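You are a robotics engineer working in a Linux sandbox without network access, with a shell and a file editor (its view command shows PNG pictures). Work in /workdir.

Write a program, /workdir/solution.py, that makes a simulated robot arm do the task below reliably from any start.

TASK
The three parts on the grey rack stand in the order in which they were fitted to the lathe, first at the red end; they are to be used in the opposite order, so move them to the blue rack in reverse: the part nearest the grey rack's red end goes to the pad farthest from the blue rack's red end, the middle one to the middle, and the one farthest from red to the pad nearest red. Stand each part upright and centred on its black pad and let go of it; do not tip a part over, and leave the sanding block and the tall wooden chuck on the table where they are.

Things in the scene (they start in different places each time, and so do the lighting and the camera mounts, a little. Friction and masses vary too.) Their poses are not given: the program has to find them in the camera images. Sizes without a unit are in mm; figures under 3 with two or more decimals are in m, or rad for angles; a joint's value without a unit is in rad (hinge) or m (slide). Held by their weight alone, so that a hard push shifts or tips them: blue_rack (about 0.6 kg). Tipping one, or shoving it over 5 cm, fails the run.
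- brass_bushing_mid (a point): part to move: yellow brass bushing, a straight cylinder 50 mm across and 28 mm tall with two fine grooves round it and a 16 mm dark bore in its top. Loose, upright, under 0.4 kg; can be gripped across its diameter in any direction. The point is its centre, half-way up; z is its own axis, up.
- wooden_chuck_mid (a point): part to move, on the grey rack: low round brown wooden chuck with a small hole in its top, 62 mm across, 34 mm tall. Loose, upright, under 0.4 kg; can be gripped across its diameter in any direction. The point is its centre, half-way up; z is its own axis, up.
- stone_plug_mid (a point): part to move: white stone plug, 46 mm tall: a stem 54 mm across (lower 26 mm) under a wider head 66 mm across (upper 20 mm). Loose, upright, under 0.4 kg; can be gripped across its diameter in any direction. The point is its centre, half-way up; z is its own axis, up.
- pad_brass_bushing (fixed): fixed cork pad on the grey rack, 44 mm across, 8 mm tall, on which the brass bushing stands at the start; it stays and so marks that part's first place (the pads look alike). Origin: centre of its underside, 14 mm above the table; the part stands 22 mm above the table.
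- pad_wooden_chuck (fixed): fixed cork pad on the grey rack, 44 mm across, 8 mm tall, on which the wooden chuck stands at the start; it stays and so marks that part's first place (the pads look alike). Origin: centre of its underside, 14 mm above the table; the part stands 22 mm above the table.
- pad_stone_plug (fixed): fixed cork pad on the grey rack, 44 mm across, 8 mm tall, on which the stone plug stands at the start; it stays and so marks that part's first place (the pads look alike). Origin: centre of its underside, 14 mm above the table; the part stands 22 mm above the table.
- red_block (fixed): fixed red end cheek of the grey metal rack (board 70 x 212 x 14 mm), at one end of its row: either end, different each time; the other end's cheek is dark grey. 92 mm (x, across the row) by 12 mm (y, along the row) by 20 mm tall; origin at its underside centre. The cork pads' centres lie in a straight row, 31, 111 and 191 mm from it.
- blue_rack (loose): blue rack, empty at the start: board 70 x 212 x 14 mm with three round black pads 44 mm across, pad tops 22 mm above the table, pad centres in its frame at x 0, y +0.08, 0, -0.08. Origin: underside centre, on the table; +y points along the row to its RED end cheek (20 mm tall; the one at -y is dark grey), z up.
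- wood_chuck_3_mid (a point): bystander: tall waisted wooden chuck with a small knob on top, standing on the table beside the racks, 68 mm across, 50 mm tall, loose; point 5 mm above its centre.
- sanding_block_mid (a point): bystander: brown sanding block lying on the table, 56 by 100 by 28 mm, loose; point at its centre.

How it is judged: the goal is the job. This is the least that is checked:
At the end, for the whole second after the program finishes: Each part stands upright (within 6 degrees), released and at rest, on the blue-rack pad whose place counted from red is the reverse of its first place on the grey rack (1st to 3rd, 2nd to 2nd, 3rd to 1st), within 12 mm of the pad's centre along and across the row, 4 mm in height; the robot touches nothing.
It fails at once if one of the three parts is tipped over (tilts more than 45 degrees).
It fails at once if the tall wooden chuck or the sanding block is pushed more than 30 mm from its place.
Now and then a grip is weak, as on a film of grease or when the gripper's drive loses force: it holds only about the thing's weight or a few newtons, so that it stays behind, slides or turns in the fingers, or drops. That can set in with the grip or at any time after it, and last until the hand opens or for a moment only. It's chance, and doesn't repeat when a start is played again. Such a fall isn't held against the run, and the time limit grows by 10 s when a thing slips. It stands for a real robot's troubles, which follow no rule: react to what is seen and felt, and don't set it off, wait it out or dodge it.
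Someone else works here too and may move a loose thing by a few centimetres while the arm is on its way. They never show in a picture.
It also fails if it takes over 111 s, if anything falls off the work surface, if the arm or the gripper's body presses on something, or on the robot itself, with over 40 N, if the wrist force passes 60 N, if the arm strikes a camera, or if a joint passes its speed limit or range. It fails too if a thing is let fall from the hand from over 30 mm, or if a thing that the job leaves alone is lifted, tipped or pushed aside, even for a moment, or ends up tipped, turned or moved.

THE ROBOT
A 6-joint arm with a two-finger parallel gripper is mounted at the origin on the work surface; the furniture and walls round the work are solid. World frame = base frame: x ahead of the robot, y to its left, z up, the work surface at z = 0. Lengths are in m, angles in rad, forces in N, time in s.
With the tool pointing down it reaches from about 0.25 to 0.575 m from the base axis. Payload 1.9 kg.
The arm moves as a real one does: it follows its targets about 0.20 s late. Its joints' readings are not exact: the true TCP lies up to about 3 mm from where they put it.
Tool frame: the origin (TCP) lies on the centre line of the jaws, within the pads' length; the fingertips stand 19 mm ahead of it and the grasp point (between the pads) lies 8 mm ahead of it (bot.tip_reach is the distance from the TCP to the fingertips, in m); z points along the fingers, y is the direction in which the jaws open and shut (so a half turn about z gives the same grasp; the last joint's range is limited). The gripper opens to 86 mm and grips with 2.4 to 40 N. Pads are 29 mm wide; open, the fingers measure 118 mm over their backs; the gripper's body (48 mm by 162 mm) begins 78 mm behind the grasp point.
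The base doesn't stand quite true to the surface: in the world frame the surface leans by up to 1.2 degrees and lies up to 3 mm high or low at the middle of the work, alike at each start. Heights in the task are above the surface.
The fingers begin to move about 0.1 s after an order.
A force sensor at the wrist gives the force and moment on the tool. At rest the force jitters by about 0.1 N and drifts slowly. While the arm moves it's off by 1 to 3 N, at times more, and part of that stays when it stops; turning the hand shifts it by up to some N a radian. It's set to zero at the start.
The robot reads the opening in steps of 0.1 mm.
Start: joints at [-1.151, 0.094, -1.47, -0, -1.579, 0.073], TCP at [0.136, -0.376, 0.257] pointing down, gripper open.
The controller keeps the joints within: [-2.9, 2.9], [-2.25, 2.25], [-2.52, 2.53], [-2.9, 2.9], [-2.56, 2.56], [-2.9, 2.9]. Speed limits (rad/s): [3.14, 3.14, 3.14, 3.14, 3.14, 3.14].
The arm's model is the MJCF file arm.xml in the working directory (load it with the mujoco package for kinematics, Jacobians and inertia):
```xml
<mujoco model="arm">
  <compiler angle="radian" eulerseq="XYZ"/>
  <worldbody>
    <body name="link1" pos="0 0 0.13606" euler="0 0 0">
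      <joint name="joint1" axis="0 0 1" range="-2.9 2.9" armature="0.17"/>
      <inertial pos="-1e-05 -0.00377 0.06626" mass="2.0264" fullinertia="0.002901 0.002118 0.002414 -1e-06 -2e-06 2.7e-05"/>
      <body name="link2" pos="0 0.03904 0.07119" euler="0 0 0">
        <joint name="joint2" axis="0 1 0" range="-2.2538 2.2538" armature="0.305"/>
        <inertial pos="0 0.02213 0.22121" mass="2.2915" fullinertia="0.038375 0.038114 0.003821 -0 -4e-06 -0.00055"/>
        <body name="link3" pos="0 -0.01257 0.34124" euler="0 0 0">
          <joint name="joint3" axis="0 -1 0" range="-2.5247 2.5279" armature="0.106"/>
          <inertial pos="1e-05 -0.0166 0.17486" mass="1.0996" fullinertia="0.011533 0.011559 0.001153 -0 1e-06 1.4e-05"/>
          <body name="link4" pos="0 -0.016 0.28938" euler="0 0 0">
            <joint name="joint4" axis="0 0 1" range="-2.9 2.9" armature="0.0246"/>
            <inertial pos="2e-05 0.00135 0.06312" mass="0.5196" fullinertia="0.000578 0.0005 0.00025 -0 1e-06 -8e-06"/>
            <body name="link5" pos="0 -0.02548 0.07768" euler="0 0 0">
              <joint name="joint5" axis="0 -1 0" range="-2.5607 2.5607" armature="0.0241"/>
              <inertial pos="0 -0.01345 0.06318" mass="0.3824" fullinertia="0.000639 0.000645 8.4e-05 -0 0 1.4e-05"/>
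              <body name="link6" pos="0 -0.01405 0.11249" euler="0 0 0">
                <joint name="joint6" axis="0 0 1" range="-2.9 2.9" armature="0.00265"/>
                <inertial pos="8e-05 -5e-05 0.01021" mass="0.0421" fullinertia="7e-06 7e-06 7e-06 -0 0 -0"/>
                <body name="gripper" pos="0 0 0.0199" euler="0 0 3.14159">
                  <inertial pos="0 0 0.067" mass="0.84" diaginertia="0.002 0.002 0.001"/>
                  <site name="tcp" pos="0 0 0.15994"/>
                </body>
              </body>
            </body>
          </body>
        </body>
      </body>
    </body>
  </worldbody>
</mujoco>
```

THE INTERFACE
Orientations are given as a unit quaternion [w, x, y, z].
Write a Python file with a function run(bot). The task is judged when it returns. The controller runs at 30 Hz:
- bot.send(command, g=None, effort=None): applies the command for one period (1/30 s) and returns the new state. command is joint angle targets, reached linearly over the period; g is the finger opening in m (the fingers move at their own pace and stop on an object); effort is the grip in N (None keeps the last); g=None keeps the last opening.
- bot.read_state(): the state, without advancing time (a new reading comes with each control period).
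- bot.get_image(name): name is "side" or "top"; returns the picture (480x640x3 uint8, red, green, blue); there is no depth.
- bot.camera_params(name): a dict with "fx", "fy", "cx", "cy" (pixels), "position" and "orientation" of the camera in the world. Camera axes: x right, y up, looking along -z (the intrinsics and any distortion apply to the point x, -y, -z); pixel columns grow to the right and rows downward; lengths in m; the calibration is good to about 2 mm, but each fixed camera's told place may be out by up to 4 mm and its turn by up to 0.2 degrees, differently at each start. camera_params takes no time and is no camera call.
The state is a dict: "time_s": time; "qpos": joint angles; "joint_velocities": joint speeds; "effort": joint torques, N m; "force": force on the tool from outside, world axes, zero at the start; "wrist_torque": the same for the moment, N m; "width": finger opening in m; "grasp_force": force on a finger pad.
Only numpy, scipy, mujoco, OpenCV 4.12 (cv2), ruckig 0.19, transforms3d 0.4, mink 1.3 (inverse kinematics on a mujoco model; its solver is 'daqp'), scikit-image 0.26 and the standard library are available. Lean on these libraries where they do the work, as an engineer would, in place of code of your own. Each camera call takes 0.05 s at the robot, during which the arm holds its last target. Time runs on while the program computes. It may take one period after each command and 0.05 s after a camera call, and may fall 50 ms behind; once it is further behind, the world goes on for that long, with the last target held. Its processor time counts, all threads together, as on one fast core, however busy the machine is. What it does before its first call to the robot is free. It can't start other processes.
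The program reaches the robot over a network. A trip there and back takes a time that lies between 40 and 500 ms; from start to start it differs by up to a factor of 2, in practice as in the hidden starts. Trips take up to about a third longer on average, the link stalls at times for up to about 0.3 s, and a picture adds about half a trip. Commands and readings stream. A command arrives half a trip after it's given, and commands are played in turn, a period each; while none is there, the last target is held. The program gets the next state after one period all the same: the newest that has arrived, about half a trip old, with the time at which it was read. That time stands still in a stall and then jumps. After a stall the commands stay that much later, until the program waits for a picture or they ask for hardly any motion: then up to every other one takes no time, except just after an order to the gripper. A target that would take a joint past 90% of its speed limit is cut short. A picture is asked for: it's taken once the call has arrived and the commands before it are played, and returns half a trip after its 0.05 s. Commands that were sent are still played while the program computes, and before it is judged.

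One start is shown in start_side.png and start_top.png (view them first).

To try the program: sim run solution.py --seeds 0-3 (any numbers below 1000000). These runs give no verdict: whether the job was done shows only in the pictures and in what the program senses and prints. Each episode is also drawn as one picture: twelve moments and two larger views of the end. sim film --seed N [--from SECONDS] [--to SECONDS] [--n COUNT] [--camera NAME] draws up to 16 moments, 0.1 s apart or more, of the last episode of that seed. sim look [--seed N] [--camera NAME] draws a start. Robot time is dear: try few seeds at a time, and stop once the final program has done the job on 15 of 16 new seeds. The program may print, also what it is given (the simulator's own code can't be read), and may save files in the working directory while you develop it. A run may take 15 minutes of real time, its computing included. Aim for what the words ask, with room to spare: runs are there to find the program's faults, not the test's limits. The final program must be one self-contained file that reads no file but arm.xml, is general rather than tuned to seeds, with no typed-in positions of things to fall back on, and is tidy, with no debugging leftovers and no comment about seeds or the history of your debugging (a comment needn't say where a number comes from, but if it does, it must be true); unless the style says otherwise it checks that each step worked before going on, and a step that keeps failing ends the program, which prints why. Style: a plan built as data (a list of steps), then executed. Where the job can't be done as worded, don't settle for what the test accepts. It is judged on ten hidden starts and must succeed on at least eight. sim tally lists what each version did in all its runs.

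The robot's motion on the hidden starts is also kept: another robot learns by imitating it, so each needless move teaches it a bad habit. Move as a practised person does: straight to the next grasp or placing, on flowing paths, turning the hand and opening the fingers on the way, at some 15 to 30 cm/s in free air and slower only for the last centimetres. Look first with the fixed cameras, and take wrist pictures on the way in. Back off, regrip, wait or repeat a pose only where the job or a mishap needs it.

View /workdir/start_side.png

View /workdir/start_top.png

```bash
cd /workdir; ls -la; cat arm.xml; sim --help; nproc; python -V
```

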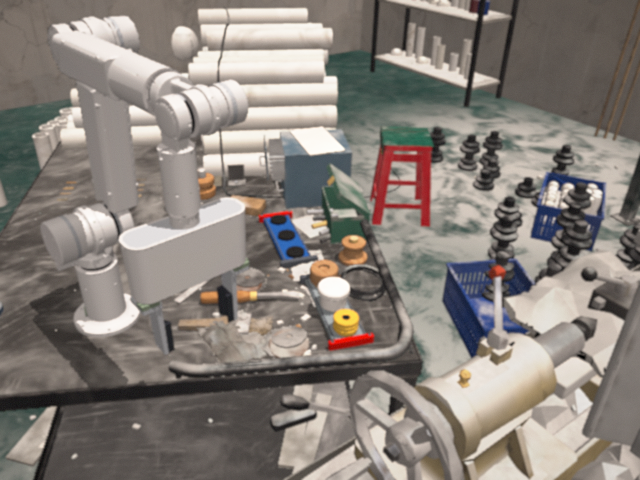

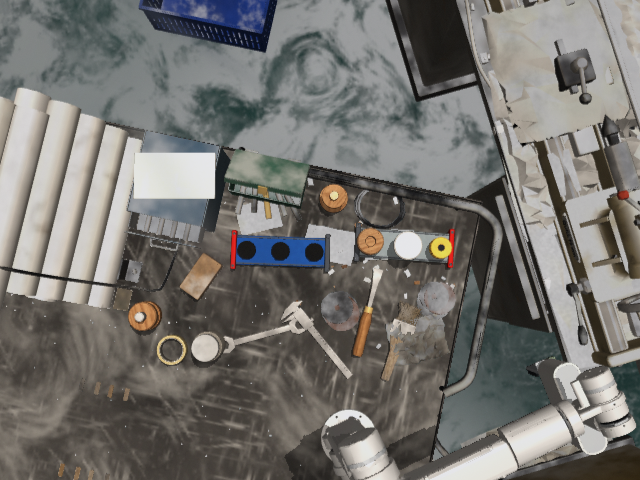

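```text
total 944
drwxr-xr-x  3 agent agent   4096 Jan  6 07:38 .
drwxr-xr-x 23 root  root    4096 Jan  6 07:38 ..
-rw-r--r--  1 agent agent   2068 Jan  1  1970 arm.xml
drwxr-xr-x  2 agent agent   4096 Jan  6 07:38 pics
-rw-r--r--  1 agent agent 476654 Jan  1  1970 start_side.png
-rw-r--r--  1 agent agent 469097 Jan  1  1970 start_top.png
<mujoco model="arm">
  <compiler angle="radian" eulerseq="XYZ"/>
  <worldbody>
    <body name="link1" pos="0 0 0.13606" euler="0 0 0">
      <joint name="joint1" axis="0 0 1" range="-2.9 2.9" armature="0.17"/>
      <inertial pos="-1e-05 -0.00377 0.06626" mass="2.0264" fullinertia="0.002901 0.002118 0.002414 -1e-06 -2e-06 2.7e-05"/>
      <body name="link2" pos="0 0.03904 0.07119" euler="0 0 0">
        <joint name="joint2" axis="0 1 0" range="-2.2538 2.2538" armature="0.305"/>
        <inertial pos="0 0.02213 0.22121" mass="2.2915" fullinertia="0.038375 0.038114 0.003821 -0 -4e-06 -0.00055"/>
        <body name="link3" pos="0 -0.01257 0.34124" euler="0 0 0">
          <joint name="joint3" axis="0 -1 0" range="-2.5247 2.5279" armature="0.106"/>
          <inertial pos="1e-05 -0.0166 0.17486" mass="1.0996" fullinertia="0.011533 0.011559 0.001153 -0 1e-06 1.4e-05"/>
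          <body name="link4" pos="0 -0.016 0.28938" euler="0 0 0">
            <joint name="joint4" axis="0 0 1" range="-2.9 2.9" armature="0.0246"/>
            <inertial pos="2e-05 0.00135 0.06312" mass="0.5196" fullinertia="0.000578 0.0005 0.00025 -0 1e-06 -8e-06"/>
            <body name="link5" pos="0 -0.02548 0.07768" euler="0 0 0">
              <joint name="joint5" axis="0 -1 0" range="-2.5607 2.5607" armature="0.0241"/>
              <inertial pos="0 -0.01345 0.06318" mass="0.3824" fullinertia="0.000639 0.000645 8.4e-05 -0 0 1.4e-05"/>
              <body name="link6" pos="0 -0.01405 0.11249" euler="0 0 0">
                <joint name="joint6" axis="0 0 1" range="-2.9 2.9" armature="0.00265"/>
                <inertial pos="8e-05 -5e-05 0.01021" mass="0.0421" fullinertia="7e-06 7e-06 7e-06 -0 0 -0"/>
                <body name="gripper" pos="0 0 0.0199" euler="0 0 3.14159">
                  <inertial pos="0 0 0.067" mass="0.84" diaginertia="0.002 0.002 0.001"/>
                  <site name="tcp" pos="0 0 0.15994"/>
                </body>
              </body>
            </body>
          </body>
        </body>
      </body>
    </body>
  </worldbody>
</mujoco>usage: sim [-h] {run,look,film,tally} ...

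positional arguments:
  {run,look,film,tally}

options:
  -h, --help            show this help message and exit
4
Python 3.13.15
```

```bash
cd /workdir; for c in run look film tally; do sim $c --help; done; for s in 0 1 2 3 4 5; do sim look --seed $s --camera top; done; ls pics
```

```text
usage: sim run [-h] [--seeds SEEDS] [--film] program

positional arguments:
  program

options:
  -h, --help     show this help message and exit
  --seeds SEEDS
  --film
usage: sim look [-h] [--seed SEED] [--camera CAMERA]

options:
  -h, --help       show this help message and exit
  --seed SEED
  --camera CAMERA
usage: sim film [-h] [--seed SEED] [--from START] [--to STOP] [--n N]
                [--camera CAMERA]

options:
  -h, --help       show this help message and exit
  --seed SEED
  --from START
  --to STOP
  --n N
  --camera CAMERA
usage: sim tally [-h] [program]

positional arguments:
  program

options:
  -h, --help  show this help message and exit
picture: /workdir/pics/look_1.png
picture: /workdir/pics/look_2.png
picture: /workdir/pics/look_3.png
picture: /workdir/pics/look_4.png
picture: /workdir/pics/look_5.png
picture: /workdir/pics/look_6.png
look_1.png
look_2.png
look_3.png
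look_4.png
look_5.png
look_6.png
```

```bash
cd /workdir; python -c "
import cv2,numpy as np
ims=[cv2.imread(f'pics/look_{i}.png') for i in range(1,7)]
print(ims[0].shape)
cv2.imwrite('m.png',np.vstack([np.hstack(ims[i:i+2]) for i in (0,2,4)]))"
```

View /workdir/m.png

```text
(480, 640, 3)
```

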